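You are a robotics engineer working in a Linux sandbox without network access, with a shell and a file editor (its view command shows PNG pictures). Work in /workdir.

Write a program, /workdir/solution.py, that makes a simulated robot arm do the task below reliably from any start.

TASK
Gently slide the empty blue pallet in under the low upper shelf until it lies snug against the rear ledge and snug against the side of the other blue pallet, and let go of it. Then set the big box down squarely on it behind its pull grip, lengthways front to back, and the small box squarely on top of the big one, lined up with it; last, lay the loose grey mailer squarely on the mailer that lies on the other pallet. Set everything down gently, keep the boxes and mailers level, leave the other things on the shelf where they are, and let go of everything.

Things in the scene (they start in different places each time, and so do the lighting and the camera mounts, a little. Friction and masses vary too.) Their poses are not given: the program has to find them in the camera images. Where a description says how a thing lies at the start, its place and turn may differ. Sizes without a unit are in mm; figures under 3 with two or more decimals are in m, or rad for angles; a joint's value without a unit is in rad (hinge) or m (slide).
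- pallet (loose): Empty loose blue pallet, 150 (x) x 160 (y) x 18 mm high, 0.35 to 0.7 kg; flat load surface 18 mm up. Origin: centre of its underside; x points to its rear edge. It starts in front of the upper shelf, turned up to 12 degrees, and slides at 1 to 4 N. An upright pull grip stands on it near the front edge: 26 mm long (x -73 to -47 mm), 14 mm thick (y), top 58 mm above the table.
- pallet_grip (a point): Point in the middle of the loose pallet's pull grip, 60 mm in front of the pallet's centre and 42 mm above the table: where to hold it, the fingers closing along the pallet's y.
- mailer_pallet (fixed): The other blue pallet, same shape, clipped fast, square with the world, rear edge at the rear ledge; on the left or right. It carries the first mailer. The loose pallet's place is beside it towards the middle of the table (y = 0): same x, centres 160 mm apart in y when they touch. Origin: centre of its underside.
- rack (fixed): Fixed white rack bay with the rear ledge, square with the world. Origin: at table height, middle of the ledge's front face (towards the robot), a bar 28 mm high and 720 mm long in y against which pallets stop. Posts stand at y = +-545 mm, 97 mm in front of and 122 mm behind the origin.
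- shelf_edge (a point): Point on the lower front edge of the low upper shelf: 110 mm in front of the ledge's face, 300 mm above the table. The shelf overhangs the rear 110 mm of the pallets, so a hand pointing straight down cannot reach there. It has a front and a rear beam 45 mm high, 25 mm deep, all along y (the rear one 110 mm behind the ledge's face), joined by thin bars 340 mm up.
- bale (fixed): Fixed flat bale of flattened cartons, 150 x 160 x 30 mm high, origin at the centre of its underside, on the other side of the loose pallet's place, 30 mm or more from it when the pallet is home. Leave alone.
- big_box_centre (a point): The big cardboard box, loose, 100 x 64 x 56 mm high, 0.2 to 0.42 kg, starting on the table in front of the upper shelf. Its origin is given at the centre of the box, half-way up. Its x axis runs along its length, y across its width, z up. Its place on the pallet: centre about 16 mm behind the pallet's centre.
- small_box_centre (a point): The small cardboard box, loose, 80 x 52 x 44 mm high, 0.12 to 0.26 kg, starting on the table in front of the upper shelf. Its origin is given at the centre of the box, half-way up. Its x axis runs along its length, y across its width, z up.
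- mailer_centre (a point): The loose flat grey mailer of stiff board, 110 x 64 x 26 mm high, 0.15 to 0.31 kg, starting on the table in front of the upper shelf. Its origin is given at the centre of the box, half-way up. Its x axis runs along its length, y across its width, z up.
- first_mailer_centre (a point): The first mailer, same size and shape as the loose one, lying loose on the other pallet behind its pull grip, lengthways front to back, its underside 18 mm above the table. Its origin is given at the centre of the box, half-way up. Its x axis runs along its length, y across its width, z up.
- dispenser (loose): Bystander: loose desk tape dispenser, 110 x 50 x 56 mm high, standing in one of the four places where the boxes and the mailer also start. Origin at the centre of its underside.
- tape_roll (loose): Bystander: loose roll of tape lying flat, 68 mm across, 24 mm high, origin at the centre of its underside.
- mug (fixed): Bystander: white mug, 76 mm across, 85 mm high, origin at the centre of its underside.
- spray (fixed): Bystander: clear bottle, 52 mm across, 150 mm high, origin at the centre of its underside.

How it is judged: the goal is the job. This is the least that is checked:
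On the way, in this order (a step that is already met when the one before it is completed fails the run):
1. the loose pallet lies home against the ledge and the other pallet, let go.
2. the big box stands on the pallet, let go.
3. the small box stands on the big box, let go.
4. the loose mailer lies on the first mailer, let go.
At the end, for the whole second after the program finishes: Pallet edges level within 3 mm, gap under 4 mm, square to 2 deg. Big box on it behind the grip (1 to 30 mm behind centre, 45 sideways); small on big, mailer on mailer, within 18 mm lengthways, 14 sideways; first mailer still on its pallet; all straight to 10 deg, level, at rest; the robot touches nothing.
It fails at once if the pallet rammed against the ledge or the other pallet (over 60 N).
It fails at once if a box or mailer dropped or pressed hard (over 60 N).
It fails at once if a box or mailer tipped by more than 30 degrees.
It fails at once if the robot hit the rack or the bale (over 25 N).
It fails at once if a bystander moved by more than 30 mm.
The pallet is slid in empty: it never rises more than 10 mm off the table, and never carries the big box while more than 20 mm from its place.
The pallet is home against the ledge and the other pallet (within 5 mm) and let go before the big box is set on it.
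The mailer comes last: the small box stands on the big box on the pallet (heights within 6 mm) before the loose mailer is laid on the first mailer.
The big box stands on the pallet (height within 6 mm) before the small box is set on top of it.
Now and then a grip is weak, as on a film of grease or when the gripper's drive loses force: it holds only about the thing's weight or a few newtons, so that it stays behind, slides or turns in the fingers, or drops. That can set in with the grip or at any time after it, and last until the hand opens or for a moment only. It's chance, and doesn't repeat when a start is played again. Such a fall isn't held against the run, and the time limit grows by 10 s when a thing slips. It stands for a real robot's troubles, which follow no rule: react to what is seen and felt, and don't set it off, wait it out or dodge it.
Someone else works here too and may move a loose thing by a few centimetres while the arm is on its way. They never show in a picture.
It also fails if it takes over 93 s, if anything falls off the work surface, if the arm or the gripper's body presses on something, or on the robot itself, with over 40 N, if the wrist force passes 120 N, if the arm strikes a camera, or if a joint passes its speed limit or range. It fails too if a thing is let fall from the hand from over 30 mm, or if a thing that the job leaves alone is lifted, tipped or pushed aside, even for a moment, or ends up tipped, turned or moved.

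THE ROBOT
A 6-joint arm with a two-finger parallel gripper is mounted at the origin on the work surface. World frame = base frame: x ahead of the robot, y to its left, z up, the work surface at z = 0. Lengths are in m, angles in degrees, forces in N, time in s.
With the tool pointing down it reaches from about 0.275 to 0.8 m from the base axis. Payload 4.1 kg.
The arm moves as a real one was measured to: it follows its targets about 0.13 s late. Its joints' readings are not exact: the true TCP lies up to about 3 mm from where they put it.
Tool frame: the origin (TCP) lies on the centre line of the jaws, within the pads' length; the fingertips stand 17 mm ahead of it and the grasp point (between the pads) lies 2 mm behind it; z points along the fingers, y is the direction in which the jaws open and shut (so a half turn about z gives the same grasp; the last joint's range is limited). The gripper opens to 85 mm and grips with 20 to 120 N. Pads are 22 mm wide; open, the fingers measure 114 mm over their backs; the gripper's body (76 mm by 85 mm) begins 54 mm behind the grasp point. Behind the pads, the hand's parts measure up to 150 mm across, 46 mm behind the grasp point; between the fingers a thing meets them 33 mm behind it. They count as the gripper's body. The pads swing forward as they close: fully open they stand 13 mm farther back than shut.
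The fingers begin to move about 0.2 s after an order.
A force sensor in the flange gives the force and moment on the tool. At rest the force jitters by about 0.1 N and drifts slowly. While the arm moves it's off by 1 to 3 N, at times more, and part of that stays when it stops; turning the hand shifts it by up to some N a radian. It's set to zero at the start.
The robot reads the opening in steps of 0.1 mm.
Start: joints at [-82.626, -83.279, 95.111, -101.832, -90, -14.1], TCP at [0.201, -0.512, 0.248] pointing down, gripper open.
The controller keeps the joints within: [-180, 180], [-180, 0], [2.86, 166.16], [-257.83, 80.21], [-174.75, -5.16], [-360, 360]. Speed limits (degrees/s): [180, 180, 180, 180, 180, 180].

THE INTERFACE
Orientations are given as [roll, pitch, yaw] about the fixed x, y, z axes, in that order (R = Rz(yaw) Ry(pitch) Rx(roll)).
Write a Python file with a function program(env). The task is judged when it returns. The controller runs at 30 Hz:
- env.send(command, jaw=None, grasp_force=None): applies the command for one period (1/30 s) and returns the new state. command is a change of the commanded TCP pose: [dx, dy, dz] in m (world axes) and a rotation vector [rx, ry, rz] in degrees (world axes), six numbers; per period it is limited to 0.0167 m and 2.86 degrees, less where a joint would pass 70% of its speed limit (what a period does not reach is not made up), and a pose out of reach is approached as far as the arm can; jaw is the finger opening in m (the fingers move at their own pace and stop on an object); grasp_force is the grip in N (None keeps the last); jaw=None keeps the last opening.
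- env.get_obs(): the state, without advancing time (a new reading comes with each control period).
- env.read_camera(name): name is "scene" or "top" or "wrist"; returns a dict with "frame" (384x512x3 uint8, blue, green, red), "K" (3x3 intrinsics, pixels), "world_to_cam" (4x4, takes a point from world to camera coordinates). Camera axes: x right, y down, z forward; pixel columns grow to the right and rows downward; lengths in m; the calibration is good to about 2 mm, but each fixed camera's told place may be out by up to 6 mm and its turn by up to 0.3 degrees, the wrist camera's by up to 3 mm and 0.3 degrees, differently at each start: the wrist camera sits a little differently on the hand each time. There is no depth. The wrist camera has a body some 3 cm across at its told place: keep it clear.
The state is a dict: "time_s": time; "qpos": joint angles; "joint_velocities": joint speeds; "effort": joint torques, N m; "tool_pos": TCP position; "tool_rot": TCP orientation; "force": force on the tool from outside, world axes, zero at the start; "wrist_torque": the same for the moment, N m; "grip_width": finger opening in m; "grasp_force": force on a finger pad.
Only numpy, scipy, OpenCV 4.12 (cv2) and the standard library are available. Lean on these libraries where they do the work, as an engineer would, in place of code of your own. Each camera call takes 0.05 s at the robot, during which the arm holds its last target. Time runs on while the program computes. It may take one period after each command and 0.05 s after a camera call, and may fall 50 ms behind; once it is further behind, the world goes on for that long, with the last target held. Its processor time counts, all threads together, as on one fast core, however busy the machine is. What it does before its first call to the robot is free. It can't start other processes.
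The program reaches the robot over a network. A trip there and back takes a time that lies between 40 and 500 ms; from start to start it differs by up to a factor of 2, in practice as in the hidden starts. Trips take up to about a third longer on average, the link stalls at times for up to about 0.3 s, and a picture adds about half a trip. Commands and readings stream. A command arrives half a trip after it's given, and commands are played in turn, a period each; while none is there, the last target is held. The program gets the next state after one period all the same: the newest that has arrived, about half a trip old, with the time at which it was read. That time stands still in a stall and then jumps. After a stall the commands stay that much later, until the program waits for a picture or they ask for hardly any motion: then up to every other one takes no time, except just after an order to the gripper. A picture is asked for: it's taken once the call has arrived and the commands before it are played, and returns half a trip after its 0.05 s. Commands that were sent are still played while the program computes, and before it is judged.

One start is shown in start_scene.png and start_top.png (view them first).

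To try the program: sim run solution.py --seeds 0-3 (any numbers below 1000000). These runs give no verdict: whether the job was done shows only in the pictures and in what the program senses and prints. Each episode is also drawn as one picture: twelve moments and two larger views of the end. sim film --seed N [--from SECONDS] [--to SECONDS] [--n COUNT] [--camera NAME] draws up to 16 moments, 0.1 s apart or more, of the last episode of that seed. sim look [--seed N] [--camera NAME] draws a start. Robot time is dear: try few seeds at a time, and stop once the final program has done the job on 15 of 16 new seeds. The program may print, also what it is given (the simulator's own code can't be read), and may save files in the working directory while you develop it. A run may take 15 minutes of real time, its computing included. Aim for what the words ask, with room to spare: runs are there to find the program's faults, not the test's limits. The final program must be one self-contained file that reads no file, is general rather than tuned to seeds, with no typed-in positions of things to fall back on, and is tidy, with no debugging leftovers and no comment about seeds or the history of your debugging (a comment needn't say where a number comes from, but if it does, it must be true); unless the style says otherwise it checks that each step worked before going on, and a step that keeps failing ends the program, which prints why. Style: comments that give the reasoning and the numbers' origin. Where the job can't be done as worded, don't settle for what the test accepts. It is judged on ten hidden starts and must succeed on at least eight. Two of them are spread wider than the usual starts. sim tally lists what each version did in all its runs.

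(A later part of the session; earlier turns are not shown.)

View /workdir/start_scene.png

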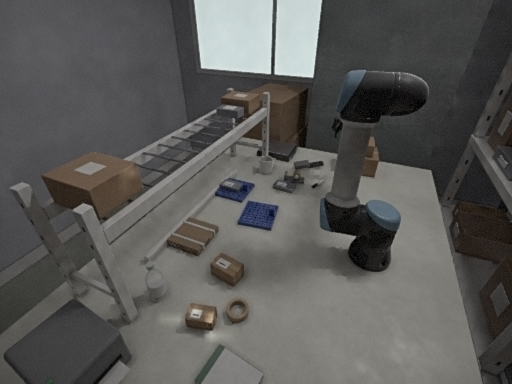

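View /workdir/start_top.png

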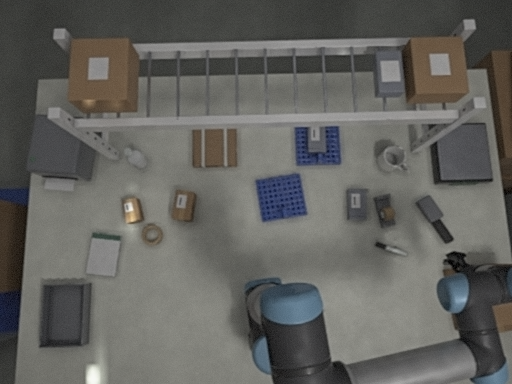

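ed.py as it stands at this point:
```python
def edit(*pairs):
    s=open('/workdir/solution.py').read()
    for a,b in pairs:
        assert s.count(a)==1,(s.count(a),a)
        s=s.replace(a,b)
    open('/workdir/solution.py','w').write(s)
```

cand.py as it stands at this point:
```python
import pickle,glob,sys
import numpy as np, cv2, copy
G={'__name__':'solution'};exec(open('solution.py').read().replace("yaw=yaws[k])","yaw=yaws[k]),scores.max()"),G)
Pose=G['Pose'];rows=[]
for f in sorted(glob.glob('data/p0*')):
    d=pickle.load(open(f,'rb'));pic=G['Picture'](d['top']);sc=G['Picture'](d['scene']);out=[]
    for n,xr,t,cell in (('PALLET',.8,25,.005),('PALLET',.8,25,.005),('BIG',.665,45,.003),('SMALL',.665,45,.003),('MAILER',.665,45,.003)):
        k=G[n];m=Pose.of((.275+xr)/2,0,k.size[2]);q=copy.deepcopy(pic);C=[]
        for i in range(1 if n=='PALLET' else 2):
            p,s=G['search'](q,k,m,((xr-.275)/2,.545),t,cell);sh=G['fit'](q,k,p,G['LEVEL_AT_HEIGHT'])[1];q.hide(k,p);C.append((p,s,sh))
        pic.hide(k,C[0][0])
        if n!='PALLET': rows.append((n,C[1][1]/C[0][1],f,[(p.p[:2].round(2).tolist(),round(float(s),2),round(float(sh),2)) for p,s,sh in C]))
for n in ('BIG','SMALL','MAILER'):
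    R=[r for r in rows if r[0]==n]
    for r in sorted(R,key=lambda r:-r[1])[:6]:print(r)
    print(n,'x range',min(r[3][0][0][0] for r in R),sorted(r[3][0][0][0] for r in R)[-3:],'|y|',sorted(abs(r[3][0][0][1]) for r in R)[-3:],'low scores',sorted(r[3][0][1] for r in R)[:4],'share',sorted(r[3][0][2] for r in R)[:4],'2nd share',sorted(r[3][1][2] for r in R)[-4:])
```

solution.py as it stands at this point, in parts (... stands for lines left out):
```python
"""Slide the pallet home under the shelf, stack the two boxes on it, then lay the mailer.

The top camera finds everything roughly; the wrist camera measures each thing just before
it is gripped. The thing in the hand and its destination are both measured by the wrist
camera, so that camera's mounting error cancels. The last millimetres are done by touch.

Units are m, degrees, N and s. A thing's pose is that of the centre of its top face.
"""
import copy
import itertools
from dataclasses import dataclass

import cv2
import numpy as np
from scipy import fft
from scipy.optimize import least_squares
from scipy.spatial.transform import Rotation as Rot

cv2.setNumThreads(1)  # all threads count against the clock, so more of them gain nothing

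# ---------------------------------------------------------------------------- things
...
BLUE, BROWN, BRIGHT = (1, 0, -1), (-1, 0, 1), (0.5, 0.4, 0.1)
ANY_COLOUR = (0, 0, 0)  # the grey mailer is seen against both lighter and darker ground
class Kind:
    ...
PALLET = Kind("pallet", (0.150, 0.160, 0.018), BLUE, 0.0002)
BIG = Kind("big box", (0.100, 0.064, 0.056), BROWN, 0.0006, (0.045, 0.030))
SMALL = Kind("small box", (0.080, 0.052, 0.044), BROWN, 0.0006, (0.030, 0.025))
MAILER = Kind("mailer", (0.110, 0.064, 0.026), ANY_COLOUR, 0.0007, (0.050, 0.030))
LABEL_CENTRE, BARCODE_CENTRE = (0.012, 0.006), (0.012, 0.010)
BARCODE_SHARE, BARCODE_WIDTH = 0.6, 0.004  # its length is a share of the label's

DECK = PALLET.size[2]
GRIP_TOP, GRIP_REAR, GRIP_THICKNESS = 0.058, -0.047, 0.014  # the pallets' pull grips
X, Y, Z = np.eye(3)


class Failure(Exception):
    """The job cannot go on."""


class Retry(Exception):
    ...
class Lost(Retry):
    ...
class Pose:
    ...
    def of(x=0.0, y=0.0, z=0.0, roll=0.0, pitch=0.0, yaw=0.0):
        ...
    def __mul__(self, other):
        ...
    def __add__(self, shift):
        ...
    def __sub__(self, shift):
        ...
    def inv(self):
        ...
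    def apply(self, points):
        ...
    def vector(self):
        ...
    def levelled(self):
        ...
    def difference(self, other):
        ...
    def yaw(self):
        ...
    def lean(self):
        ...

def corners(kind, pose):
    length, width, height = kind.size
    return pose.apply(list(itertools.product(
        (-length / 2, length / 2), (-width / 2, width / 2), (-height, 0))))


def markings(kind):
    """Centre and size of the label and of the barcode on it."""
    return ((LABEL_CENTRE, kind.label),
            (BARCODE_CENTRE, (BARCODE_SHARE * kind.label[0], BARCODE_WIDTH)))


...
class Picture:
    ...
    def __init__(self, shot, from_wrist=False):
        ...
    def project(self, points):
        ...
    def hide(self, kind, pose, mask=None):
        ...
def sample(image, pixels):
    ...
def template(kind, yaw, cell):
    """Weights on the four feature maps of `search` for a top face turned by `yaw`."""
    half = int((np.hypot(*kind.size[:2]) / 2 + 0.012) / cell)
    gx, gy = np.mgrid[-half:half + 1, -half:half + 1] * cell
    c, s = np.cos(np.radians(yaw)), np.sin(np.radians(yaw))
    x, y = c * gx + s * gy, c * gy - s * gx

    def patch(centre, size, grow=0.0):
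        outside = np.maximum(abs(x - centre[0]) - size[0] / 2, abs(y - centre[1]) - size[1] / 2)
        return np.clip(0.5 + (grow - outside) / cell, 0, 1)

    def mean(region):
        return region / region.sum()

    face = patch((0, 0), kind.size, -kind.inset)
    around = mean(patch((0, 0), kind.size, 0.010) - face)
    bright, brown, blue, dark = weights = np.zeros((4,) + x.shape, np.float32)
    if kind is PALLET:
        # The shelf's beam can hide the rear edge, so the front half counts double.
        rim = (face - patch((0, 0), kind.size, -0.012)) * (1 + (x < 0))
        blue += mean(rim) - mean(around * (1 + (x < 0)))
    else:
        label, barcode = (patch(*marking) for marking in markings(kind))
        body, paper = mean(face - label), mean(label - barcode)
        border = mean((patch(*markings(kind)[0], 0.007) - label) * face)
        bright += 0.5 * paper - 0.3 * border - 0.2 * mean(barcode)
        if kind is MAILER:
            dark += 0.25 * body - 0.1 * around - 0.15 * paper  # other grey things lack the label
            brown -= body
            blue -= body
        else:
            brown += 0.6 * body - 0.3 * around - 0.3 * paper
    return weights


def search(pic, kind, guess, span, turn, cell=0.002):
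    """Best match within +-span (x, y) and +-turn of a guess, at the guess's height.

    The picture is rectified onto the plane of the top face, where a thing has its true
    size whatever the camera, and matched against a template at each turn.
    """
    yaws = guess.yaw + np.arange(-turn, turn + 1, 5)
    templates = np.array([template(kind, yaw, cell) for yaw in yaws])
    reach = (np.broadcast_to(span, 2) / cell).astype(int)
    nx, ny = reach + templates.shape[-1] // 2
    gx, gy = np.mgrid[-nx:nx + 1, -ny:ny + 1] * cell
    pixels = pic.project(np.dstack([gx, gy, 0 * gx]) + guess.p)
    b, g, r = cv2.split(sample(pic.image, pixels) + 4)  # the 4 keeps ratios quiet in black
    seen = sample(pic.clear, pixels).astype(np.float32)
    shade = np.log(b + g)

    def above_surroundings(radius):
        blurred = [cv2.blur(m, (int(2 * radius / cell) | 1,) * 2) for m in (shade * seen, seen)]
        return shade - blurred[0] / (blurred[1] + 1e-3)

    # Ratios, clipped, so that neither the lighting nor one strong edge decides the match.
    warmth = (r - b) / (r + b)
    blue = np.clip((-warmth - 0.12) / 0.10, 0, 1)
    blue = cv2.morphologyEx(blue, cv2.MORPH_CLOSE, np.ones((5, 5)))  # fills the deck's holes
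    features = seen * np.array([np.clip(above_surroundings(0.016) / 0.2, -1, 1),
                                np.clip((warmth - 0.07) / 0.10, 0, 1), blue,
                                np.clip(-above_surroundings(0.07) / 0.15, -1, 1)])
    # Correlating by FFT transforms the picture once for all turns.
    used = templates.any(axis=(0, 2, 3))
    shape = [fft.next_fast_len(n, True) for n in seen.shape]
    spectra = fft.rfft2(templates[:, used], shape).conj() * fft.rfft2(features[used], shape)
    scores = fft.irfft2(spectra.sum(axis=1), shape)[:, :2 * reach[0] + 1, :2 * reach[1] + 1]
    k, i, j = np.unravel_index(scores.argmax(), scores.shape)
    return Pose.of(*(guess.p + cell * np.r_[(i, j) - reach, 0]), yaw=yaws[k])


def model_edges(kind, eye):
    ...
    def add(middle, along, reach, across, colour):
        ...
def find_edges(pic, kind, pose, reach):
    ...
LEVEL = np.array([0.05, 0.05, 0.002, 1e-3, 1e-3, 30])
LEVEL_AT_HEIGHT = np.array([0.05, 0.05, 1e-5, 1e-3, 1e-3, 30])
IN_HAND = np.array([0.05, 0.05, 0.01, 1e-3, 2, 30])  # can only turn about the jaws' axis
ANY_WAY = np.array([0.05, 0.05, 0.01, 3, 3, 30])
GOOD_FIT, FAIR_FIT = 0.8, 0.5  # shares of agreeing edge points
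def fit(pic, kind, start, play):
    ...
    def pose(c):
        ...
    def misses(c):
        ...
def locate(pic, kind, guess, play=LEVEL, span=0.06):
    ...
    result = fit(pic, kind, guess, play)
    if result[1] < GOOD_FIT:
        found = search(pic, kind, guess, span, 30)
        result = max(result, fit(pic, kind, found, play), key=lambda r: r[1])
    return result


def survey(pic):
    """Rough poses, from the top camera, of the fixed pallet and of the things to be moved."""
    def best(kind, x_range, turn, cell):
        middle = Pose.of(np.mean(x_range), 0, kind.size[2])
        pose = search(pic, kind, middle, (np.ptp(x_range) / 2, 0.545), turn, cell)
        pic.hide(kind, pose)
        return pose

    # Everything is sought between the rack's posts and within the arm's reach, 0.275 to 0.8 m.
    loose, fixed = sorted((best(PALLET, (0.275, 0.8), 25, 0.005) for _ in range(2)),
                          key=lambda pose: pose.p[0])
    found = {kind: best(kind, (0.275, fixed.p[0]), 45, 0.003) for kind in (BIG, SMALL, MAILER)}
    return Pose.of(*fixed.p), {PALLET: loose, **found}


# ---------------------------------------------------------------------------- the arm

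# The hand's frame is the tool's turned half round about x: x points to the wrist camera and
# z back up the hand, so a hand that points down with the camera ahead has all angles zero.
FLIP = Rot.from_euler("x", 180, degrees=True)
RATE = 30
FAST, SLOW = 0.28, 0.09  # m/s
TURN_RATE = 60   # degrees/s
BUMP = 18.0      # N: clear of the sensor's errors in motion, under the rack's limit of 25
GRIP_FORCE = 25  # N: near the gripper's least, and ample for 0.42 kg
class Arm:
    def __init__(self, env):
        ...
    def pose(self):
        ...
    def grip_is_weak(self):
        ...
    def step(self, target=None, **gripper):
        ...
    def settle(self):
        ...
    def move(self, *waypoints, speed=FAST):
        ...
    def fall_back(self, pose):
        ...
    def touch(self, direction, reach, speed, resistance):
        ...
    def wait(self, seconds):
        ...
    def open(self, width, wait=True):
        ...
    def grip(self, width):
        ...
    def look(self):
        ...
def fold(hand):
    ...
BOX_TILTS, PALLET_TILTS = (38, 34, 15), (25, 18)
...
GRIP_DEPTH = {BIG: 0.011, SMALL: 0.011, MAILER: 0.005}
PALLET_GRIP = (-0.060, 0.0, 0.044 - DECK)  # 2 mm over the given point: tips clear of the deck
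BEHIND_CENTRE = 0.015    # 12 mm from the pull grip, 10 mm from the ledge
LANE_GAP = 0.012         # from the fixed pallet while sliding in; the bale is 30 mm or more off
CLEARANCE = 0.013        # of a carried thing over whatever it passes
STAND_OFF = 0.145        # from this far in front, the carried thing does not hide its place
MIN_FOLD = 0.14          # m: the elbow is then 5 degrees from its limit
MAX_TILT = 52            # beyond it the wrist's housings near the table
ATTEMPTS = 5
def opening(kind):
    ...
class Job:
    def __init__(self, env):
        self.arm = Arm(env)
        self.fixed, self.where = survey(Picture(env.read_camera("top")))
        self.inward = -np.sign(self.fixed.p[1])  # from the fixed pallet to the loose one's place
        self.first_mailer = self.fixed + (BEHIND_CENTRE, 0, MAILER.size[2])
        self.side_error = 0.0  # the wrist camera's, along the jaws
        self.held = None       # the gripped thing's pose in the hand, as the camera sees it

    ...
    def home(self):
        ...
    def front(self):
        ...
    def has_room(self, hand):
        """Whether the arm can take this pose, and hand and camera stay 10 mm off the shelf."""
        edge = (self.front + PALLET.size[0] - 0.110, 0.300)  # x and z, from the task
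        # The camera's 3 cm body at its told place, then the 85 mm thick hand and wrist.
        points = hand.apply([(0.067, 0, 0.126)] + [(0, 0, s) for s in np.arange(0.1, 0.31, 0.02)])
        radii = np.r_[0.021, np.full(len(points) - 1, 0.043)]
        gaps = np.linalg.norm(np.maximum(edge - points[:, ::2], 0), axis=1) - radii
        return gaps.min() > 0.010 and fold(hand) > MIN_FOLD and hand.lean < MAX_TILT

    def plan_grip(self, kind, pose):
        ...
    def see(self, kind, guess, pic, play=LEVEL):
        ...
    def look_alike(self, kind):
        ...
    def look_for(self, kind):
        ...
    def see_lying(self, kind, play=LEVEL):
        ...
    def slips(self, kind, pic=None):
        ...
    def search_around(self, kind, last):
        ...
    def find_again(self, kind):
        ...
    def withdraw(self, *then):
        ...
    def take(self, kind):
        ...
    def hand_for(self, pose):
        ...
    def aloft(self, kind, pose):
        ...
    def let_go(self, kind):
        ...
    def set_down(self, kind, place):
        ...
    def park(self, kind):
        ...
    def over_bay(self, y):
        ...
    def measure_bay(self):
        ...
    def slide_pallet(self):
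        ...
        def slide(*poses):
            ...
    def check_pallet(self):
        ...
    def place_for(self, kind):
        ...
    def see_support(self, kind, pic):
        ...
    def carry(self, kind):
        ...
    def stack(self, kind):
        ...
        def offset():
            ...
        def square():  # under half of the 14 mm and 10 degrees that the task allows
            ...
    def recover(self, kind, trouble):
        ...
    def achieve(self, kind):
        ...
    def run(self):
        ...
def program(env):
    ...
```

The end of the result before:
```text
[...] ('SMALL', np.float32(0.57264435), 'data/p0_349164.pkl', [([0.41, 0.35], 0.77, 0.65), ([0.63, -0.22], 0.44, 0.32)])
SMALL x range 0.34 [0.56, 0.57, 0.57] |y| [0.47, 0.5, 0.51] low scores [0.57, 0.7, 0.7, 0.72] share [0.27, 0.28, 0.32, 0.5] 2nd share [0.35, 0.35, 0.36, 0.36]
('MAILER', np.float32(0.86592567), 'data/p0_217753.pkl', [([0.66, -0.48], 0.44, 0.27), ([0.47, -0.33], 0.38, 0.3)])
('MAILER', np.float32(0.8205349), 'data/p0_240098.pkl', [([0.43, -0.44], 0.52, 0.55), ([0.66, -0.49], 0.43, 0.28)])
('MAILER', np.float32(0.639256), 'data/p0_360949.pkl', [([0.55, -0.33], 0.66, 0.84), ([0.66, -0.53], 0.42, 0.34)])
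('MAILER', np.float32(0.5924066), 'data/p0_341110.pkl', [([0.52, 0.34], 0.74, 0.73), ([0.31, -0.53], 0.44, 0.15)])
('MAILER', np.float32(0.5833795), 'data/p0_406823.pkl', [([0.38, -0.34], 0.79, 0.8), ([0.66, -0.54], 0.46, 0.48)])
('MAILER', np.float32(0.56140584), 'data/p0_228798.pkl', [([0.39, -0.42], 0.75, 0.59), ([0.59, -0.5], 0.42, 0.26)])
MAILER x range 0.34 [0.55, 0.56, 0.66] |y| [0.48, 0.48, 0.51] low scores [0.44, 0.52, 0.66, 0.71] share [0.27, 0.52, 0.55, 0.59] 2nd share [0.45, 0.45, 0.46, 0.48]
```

```bash
cd /workdir; python3 - <<'E'
import pickle,cv2,numpy as np
from solution import *
I=[]
for k,(x,y) in ((217753,(.47,-.33)),(240098,(.43,-.44)),(360949,(.55,-.33)),(364555,(.46,-.37)),(56226,(.43,-.5))):
    d=pickle.load(open(f'data/p0_{k}.pkl','rb'));R=[]
    for n in('top','scene'):
        u=Picture(d[n]).project(np.array([x,y,.026]));R.append(cv2.resize(cv2.getRectSubPix(d[n]['frame'],(75,75),tuple(u)),None,fx=4,fy=4,interpolation=cv2.INTER_CUBIC))
    I.append(np.vstack(R))
cv2.imwrite('m.png',np.hstack(I))
E
```

View /workdir/m.png

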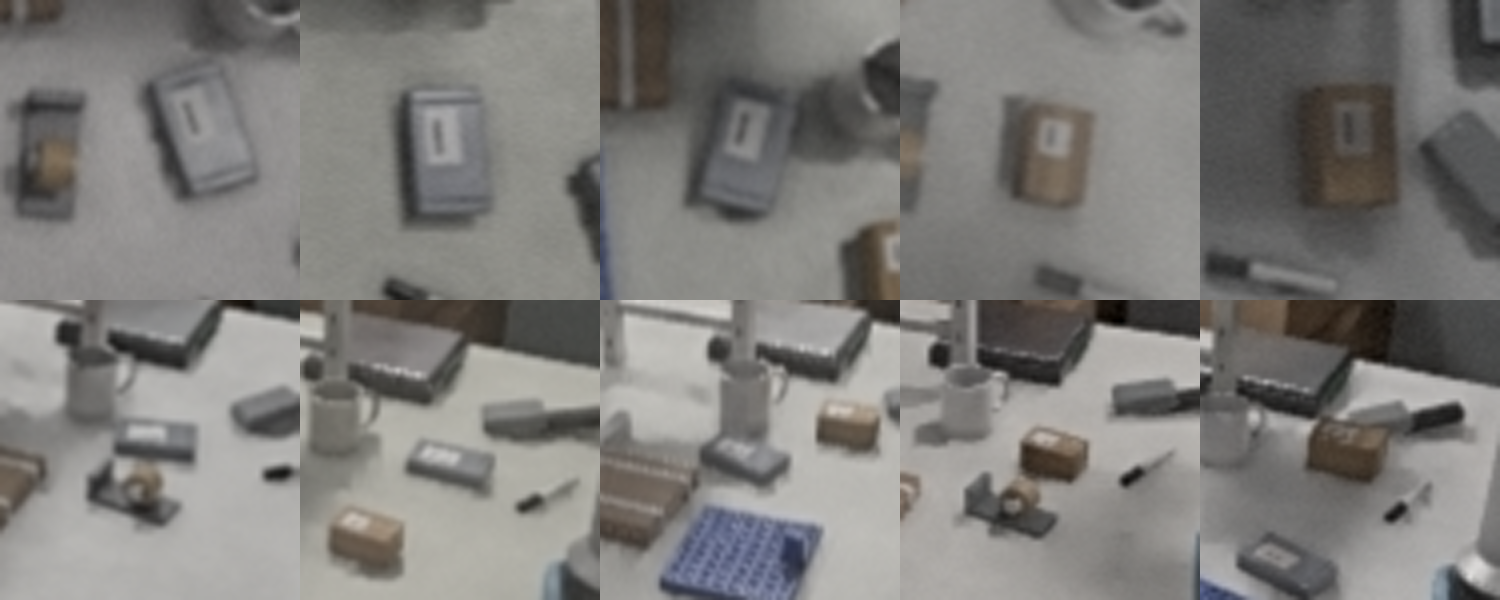

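```bash
cd /workdir; python3 - <<'E'
from ed import edit
s=open('solution.py').read()
def between(a,b): return s[s.index(a):s.index(b)]
edit(
("from scipy import fft","from scipy import fft, ndimage"),
("of `search` for","of `match` for"),
(between("def search(","    nx, ny = reach"),'''def match(pic, templates, centre, reach, cell):
    """Each template's score at each place within `reach` cells (x, y) of `centre`.

    The picture is rectified onto the plane of the top face, where a thing has its true
    size whatever the camera.
    """
'''),
("0 * gx]) + guess.p)","0 * gx]) + centre)"),
(between("    scores = fft.irfft2","    k, i, j = np.unravel"),'''    return fft.irfft2(spectra.sum(axis=1), shape)[:, :2 * reach[0] + 1, :2 * reach[1] + 1]


def search(pic, kind, guess, span, turn, cell=0.002, second=None):
    """Best match within +-span (x, y) and +-turn of a guess, at the guess's height. A
    `second` picture, from another camera, adds its vote."""
    yaws = guess.yaw + np.arange(-turn, turn + 1, 5)
    templates = np.array([template(kind, yaw, cell) for yaw in yaws])
    reach = (np.broadcast_to(span, 2) / cell).astype(int)
    scores = match(pic, templates, guess.p, reach, cell)
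    if second:
        # The two cameras' told poses can disagree by some 15 mm on the table.
        slack = 2 * round(0.015 / cell) + 1
        votes = ndimage.maximum_filter(match(second, templates, guess.p, reach, cell), (3, slack, slack))
        scores = scores + votes
'''),
(between("def survey(","# ---------------------------------------------------------------------------- the arm"),'''def survey(top, scene):
    """Rough poses of the fixed pallet and of the things to be moved. Glare can wash out a
    label for the top camera, but hardly for the scene camera at the same time."""
    def best(kind, far, turn, cell, second=None):
        # Sought between the rack's posts, from the near end of the arm's reach to x = `far`.
        near = 0.275
        middle = Pose.of((near + far) / 2, 0, kind.size[2])
        pose = search(top, kind, middle, ((far - near) / 2, POST_Y), turn, cell, second)
        top.hide(kind, pose)
        return pose

    loose, fixed = sorted((best(PALLET, 0.8, 25, 0.005) for _ in range(2)), key=lambda q: q.p[0])
    # The others start in front of the shelf.
    found = {kind: best(kind, shelf_edge(fixed) - 0.02, 45, 0.003, scene)
             for kind in (BIG, SMALL, MAILER)}
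    return Pose.of(*fixed.p), {PALLET: loose, **found}


'''),
("X, Y, Z = np.eye(3)","SHELF_DEPTH, SHELF_HEIGHT, POST_Y = 0.110, 0.300, 0.545  # the front posts stand under its edge\nX, Y, Z = np.eye(3)"),
("def markings(",'''def shelf_edge(fixed_pallet):
    """x of the shelf's front edge, going by the pallet that lies against the ledge."""
    return fixed_pallet.p[0] + PALLET.size[0] / 2 - SHELF_DEPTH


def markings('''),
('survey(Picture(env.read_camera("top")))','survey(*(Picture(env.read_camera(n)) for n in ("top", "scene")))'),
("edge = (self.front + PALLET.size[0] - 0.110, 0.300)  # x and z, from the task","edge = (shelf_edge(self.fixed), SHELF_HEIGHT)"),
('''        return gaps.min() > 0.010 and fold(hand) > MIN_FOLD and hand.lean < MAX_TILT''',
'''        # The open hand reaches 75 mm to either side; 25 mm more for the post and to spare.
        to_post = np.hypot(edge[0] + 0.013 - hand.p[0], POST_Y - abs(hand.p[1]))
        return (gaps.min() > 0.010 and to_post > 0.100
                and fold(hand) > MIN_FOLD and hand.lean < MAX_TILT)'''),
("and hand and camera stay 10 mm off the shelf.","with hand and camera clear of the rack."),
("The top camera finds everything roughly;","The fixed cameras find everything roughly;"),
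)
E
cat > cand.py <<'E'
import pickle,glob,sys,time
import numpy as np, cv2, copy
G={'__name__':'solution'};exec(open('solution.py').read().replace("yaw=yaws[k])","yaw=yaws[k]),scores.max()"),G)
import solution as S
Pose=G['Pose'];rows=[];I=[];T=[]
for f in sorted(glob.glob('data/p0*')):
    d=pickle.load(open(f,'rb'));t=time.process_time();fx,th=S.survey(S.Picture(d['top']),S.Picture(d['scene']));T.append(time.process_time()-t)
    j=S.Job.__new__(S.Job);j.fixed=fx;j.side_error=0
    tl=[round(j.plan_grip(k,p)[0].vector()[4]) for k,p in th.items()]
    if tl!=[-25,-38,-38,-38]:print(f,tl)
    pic=G['Picture'](d['top']);sc=G['Picture'](d['scene']);pic.hide(S.PALLET,fx);pic.hide(S.PALLET,th[S.PALLET]);xr=S.shelf_edge(fx)-.02
    for n in ('BIG','SMALL','MAILER'):
        k=G[n];m=Pose.of((.275+xr)/2,0,k.size[2]);q=copy.deepcopy(pic);s2=copy.deepcopy(sc);C=[]
        for i in range(2):
            p,s=G['search'](q,k,m,((xr-.275)/2,.545),45,.003,s2);q.hide(k,p);s2.hide(k,p);C.append((p,s))
        pic.hide(k,C[0][0])
        rows.append((n,round(float(C[1][1]/C[0][1]),2),f,[(p.p[:2].round(2).tolist(),round(float(s),2)) for p,s in C]))
    im=d['top']['frame'].copy()
    for (k,p),col in zip(th.items(),[(0,255,255),(0,255,0),(255,255,0),(255,0,255)]):
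        cv2.polylines(im,[cv2.convexHull(pic.project(S.corners(k,p)).round().astype('i4'))],True,col)
    I.append(im[150:255,90:450])
for n in ('BIG','SMALL','MAILER'):
    for r in sorted([r for r in rows if r[0]==n],key=lambda r:-r[1])[:5]:print(r)
print(np.median(T));I+=[I[0]*0]*(-len(I)%5)
cv2.imwrite('m.png',np.vstack([np.hstack(I[i:i+5]) for i in range(0,len(I),5)]))
E
python3 cand.py
```

View /workdir/m.png

```text
('BIG', 0.96, 'data/p0_346617.pkl', [([0.49, 0.42], 1.06), ([0.48, -0.26], 1.02)])
('BIG', 0.94, 'data/p0_341110.pkl', [([0.33, 0.38], 1.04), ([0.41, -0.34], 0.98)])
('BIG', 0.92, 'data/p0_124865.pkl', [([0.39, -0.33], 1.18), ([0.36, 0.42], 1.08)])
('BIG', 0.85, 'data/p0_103921.pkl', [([0.48, -0.38], 1.25), ([0.5, 0.22], 1.06)])
('BIG', 0.84, 'data/p0_363163.pkl', [([0.37, -0.38], 1.37), ([0.38, 0.21], 1.15)])
('SMALL', 1.0, 'data/p0_364555.pkl', [([0.41, 0.43], 0.84), ([0.45, -0.37], 0.84)])
('SMALL', 0.94, 'data/p0_341110.pkl', [([0.41, -0.34], 0.77), ([0.35, 0.4], 0.73)])
('SMALL', 0.81, 'data/p0_346617.pkl', [([0.41, -0.38], 0.93), ([0.47, -0.27], 0.76)])
('SMALL', 0.79, 'data/p0_135625.pkl', [([0.36, -0.29], 0.95), ([0.39, 0.37], 0.75)])
('SMALL', 0.77, 'data/p0_136229.pkl', [([0.45, -0.46], 1.07), ([0.47, 0.45], 0.82)])
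('MAILER', 0.79, 'data/p0_346617.pkl', [([0.52, 0.4], 0.79), ([0.32, -0.5], 0.63)])
('MAILER', 0.78, 'data/p0_217753.pkl', [([0.49, -0.38], 0.72), ([0.46, -0.2], 0.56)])
('MAILER', 0.65, 'data/p0_114077.pkl', [([0.44, -0.29], 0.95), ([0.33, -0.34], 0.62)])
('MAILER', 0.6, 'data/p0_360949.pkl', [([0.55, -0.33], 0.99), ([0.35, 0.53], 0.6)])
('MAILER', 0.59, 'data/p0_228798.pkl', [([0.38, -0.42], 1.08), ([0.54, 0.44], 0.64)])
0.575395615000005
```

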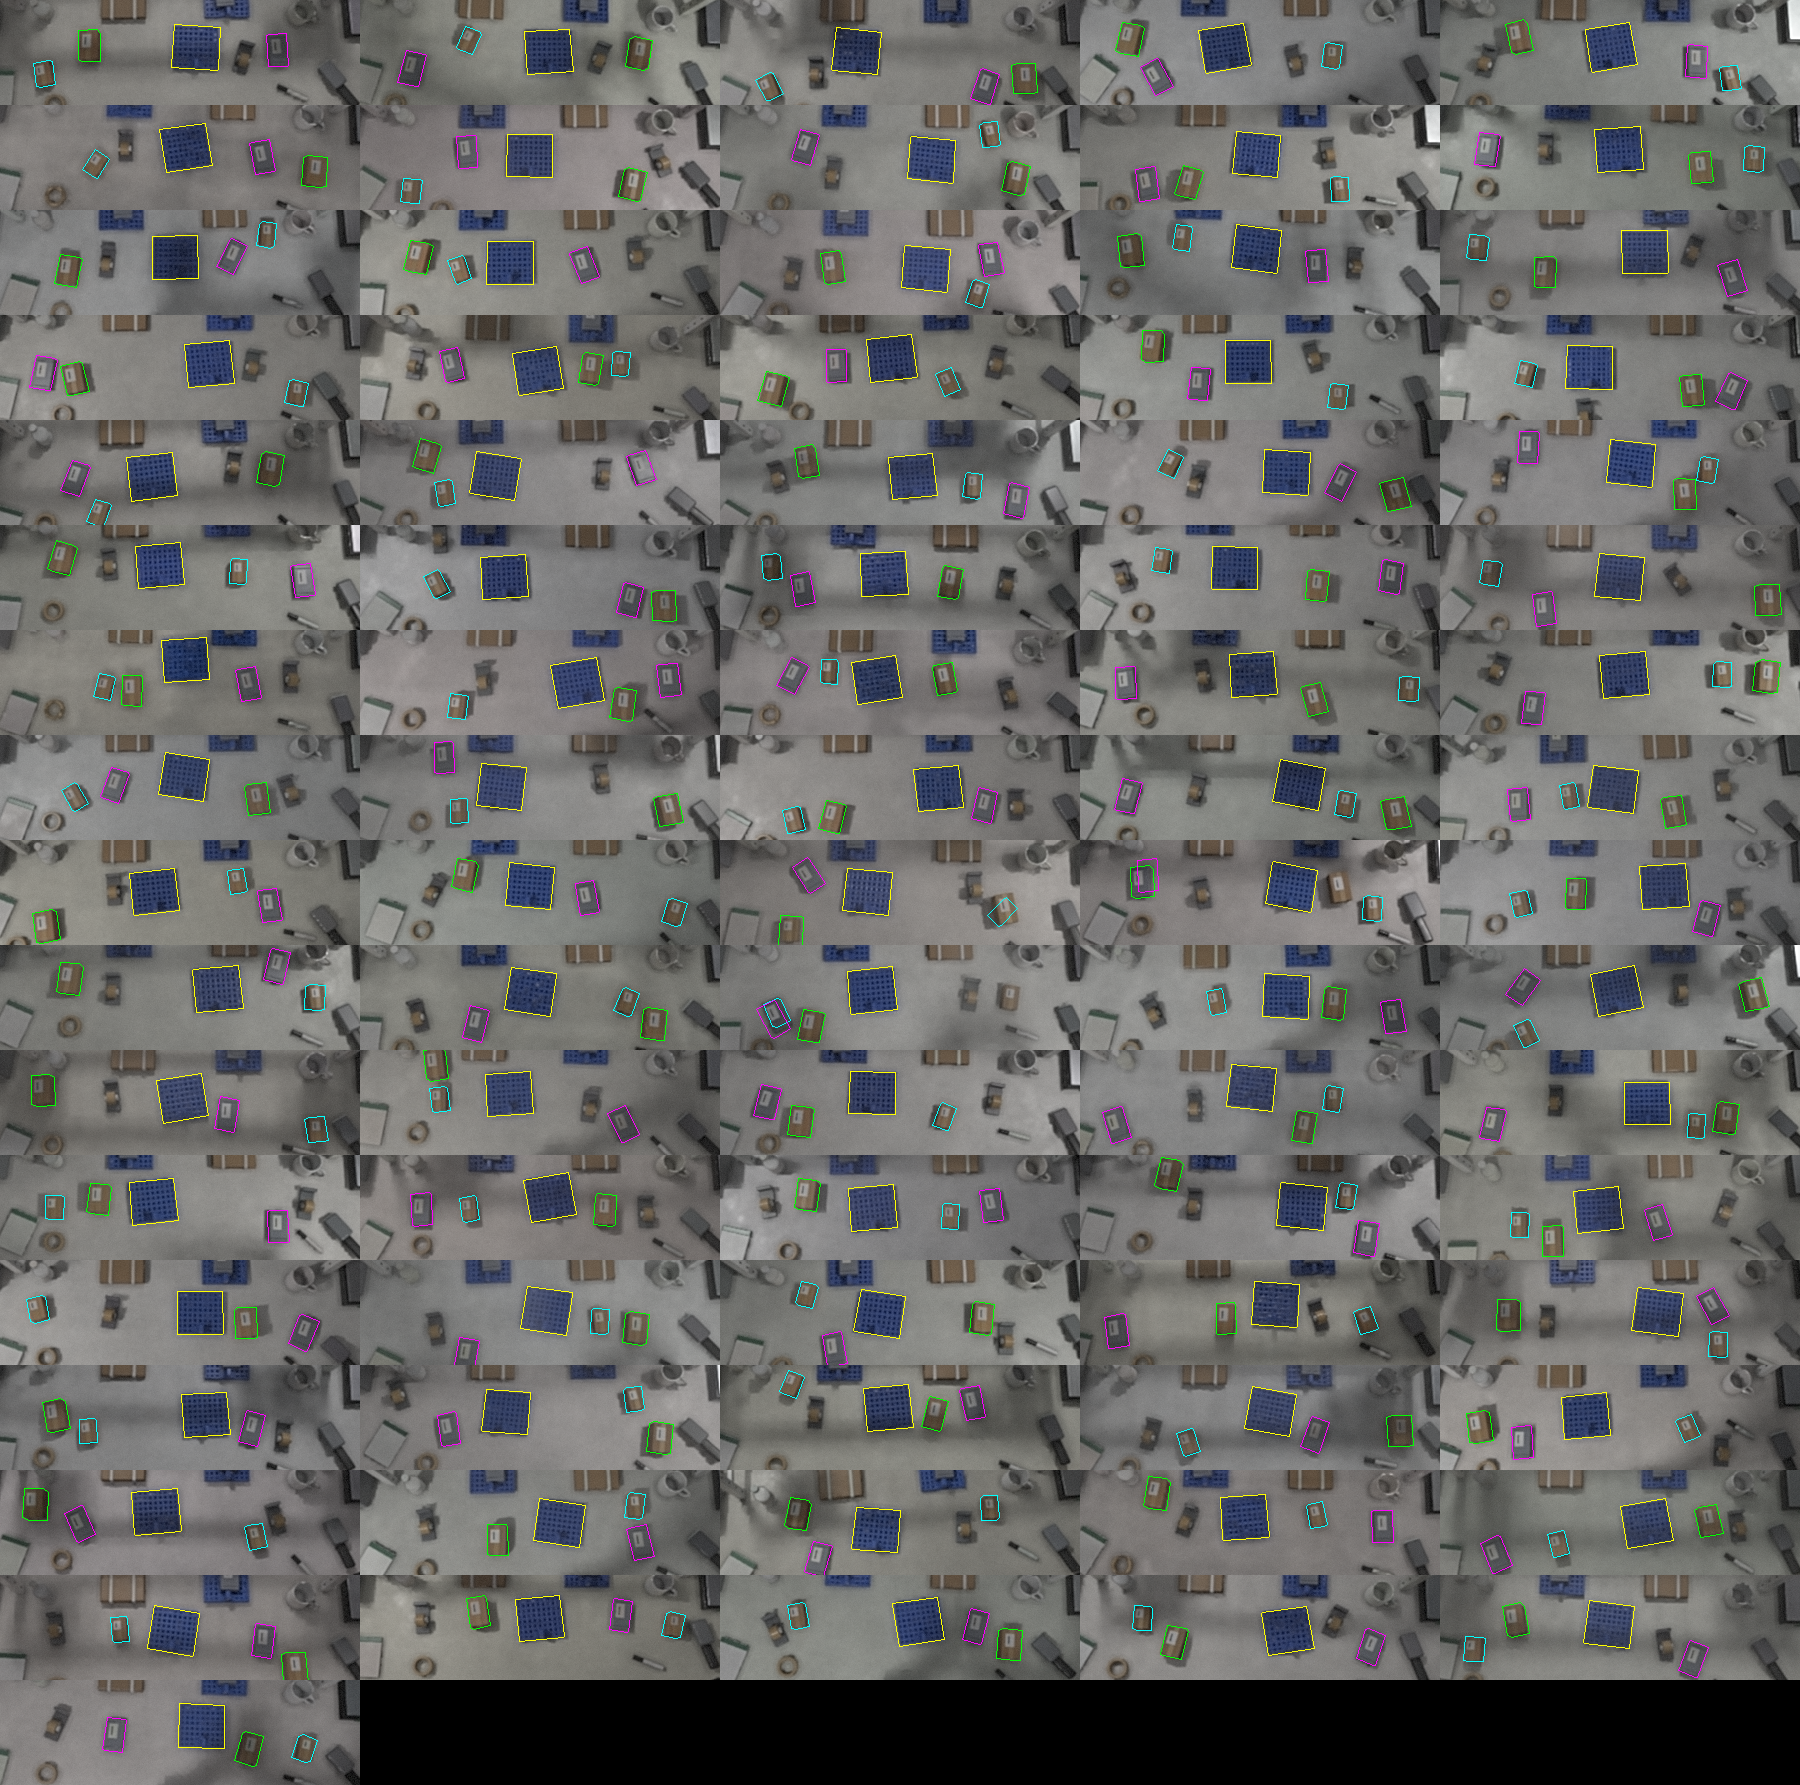

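```bash
cd /workdir; python3 - <<'E'
from ed import edit
edit(
('''    # The others start in front of the shelf.
    found = {kind: best(kind, shelf_edge(fixed) - 0.02, 45, 0.003, scene)
             for kind in (BIG, SMALL, MAILER)}
''','''    # The others start in front of the shelf. The small box's pattern also fits inside the
    # larger two, so it is sought last, with those struck out.
    found = {kind: best(kind, shelf_edge(fixed) - 0.02, 45, 0.003, scene if kind is MAILER else None)
             for kind in (BIG, MAILER, SMALL)}
'''.replace("scene if kind is MAILER else None)\n             for kind in (BIG, MAILER, SMALL)}","second)\n             for kind, second in ((BIG, None), (MAILER, scene), (SMALL, None))}")),
('''Glare can wash out a
    label for the top camera, but hardly for the scene camera at the same time."""''','''Glare can make the grey
    mailer fade into the table from above, so the scene camera helps to find that one."""'''),
('''        votes = ndimage.maximum_filter(match(second, templates, guess.p, reach, cell), (3, slack, slack))
        scores = scores + votes
''','''        votes = match(second, templates, guess.p, reach, cell)
        scores = scores + ndimage.maximum_filter(votes, (3, slack, slack))
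'''))
E
sed -i "s/for n in ('BIG','SMALL','MAILER'):\$/for n in ('BIG','MAILER','SMALL'):/; s/45,.003,s2)/45,.003,s2 if n=='MAILER' else None)/" cand.py
cat >> cand.py <<'E'
cl=[]
for f in sorted(glob.glob('data/p0*')):
    d=pickle.load(open(f,'rb'));top=S.Picture(d['top']);fx,th=S.survey(S.Picture(d['top']),S.Picture(d['scene']))
    inw=-np.sign(fx.p[1]);ly=fx.p[1]+inw*.172;st=th[S.PALLET];ov=S.corners(S.PALLET,st)[:,0].max()-(fx.p[0]-.085);x=st.p[0]-max(0,ov)
    def gap(poses):
        h=cv2.convexHull(np.vstack([S.corners(S.PALLET,p)[:,:2] for p in poses]).astype('f4')*1000)
        def pts(k):
            c=S.corners(k,th[k])[[0,2,6,4,0],:2]*1000;return np.vstack([np.linspace(a,b,20) for a,b in zip(c,c[1:])])
        return min(-cv2.pointPolygonTest(h,tuple(map(float,u)),True) for k in (S.BIG,S.SMALL,S.MAILER) for u in pts(k))
    ln=S.Pose.of(x,ly,.018);cl.append((round(min(gap([st,S.Pose.of(x,st.p[1],0,yaw=st.yaw)]),gap([S.Pose.of(x,st.p[1],0,yaw=st.yaw),ln]),gap([ln,S.Pose.of(fx.p[0],ly,0)]))),round(gap([st])),round(ov,3),f))
print(sorted(cl)[:10],max(c[2] for c in cl))
E
python3 cand.py
```

View /workdir/m.png

```text
('BIG', 0.68, 'data/p0_137517.pkl', [([0.44, 0.36], 1.01), ([0.56, -0.34], 0.69)])
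('BIG', 0.68, 'data/p0_306468.pkl', [([0.47, -0.5], 0.79), ([0.37, 0.29], 0.54)])
('BIG', 0.68, 'data/p0_346617.pkl', [([0.48, -0.26], 0.81), ([0.4, -0.37], 0.56)])
('BIG', 0.67, 'data/p0_129199.pkl', [([0.41, -0.41], 0.91), ([0.57, -0.33], 0.61)])
('BIG', 0.65, 'data/p0_240098.pkl', [([0.52, 0.4], 0.9), ([0.46, -0.21], 0.59)])
('MAILER', 0.78, 'data/p0_217753.pkl', [([0.49, -0.38], 0.72), ([0.46, -0.2], 0.56)])
('MAILER', 0.65, 'data/p0_114077.pkl', [([0.44, -0.29], 0.93), ([0.33, -0.34], 0.61)])
('MAILER', 0.6, 'data/p0_360949.pkl', [([0.55, -0.33], 1.0), ([0.35, 0.53], 0.6)])
('MAILER', 0.59, 'data/p0_228798.pkl', [([0.38, -0.42], 1.08), ([0.54, 0.44], 0.64)])
('MAILER', 0.51, 'data/p0_240098.pkl', [([0.43, -0.44], 0.9), ([0.37, -0.54], 0.46)])
('SMALL', 0.55, 'data/p0_364555.pkl', [([0.45, -0.37], 0.56), ([0.61, -0.14], 0.31)])
('SMALL', 0.54, 'data/p0_228798.pkl', [([0.44, -0.26], 0.7), ([0.59, 0.13], 0.38)])
('SMALL', 0.54, 'data/p0_346617.pkl', [([0.41, -0.38], 0.73), ([0.33, 0.4], 0.39)])
('SMALL', 0.54, 'data/p0_360949.pkl', [([0.44, -0.45], 0.74), ([0.34, 0.37], 0.4)])
('SMALL', 0.53, 'data/p0_240098.pkl', [([0.46, -0.22], 0.78), ([0.33, 0.41], 0.41)])
0.29484488299999967
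[(11, 30, np.float64(-0.002), 'data/p0_386302.pkl'), (15, 52, np.float64(-0.002), 'data/p0_280662.pkl'), (17, 47, np.float64(-0.013), 'data/p0_432140.pkl'), (29, 29, np.float64(-0.027), 'data/p0_277998.pkl'), (29, 55, np.float64(-0.013), 'data/p0_458780.pkl'), (30, 30, np.float64(-0.007), 'data/p0_320620.pkl'), (32, 32, np.float64(-0.003), 'data/p0_55808.pkl'), (33, 33, np.float64(-0.033), 'data/p0_315606.pkl'), (35, 35, np.float64(-0.033), 'data/p0_48741.pkl'), (36, 36, np.float64(-0.013), 'data/p0_349164.pkl')] 0.042
```

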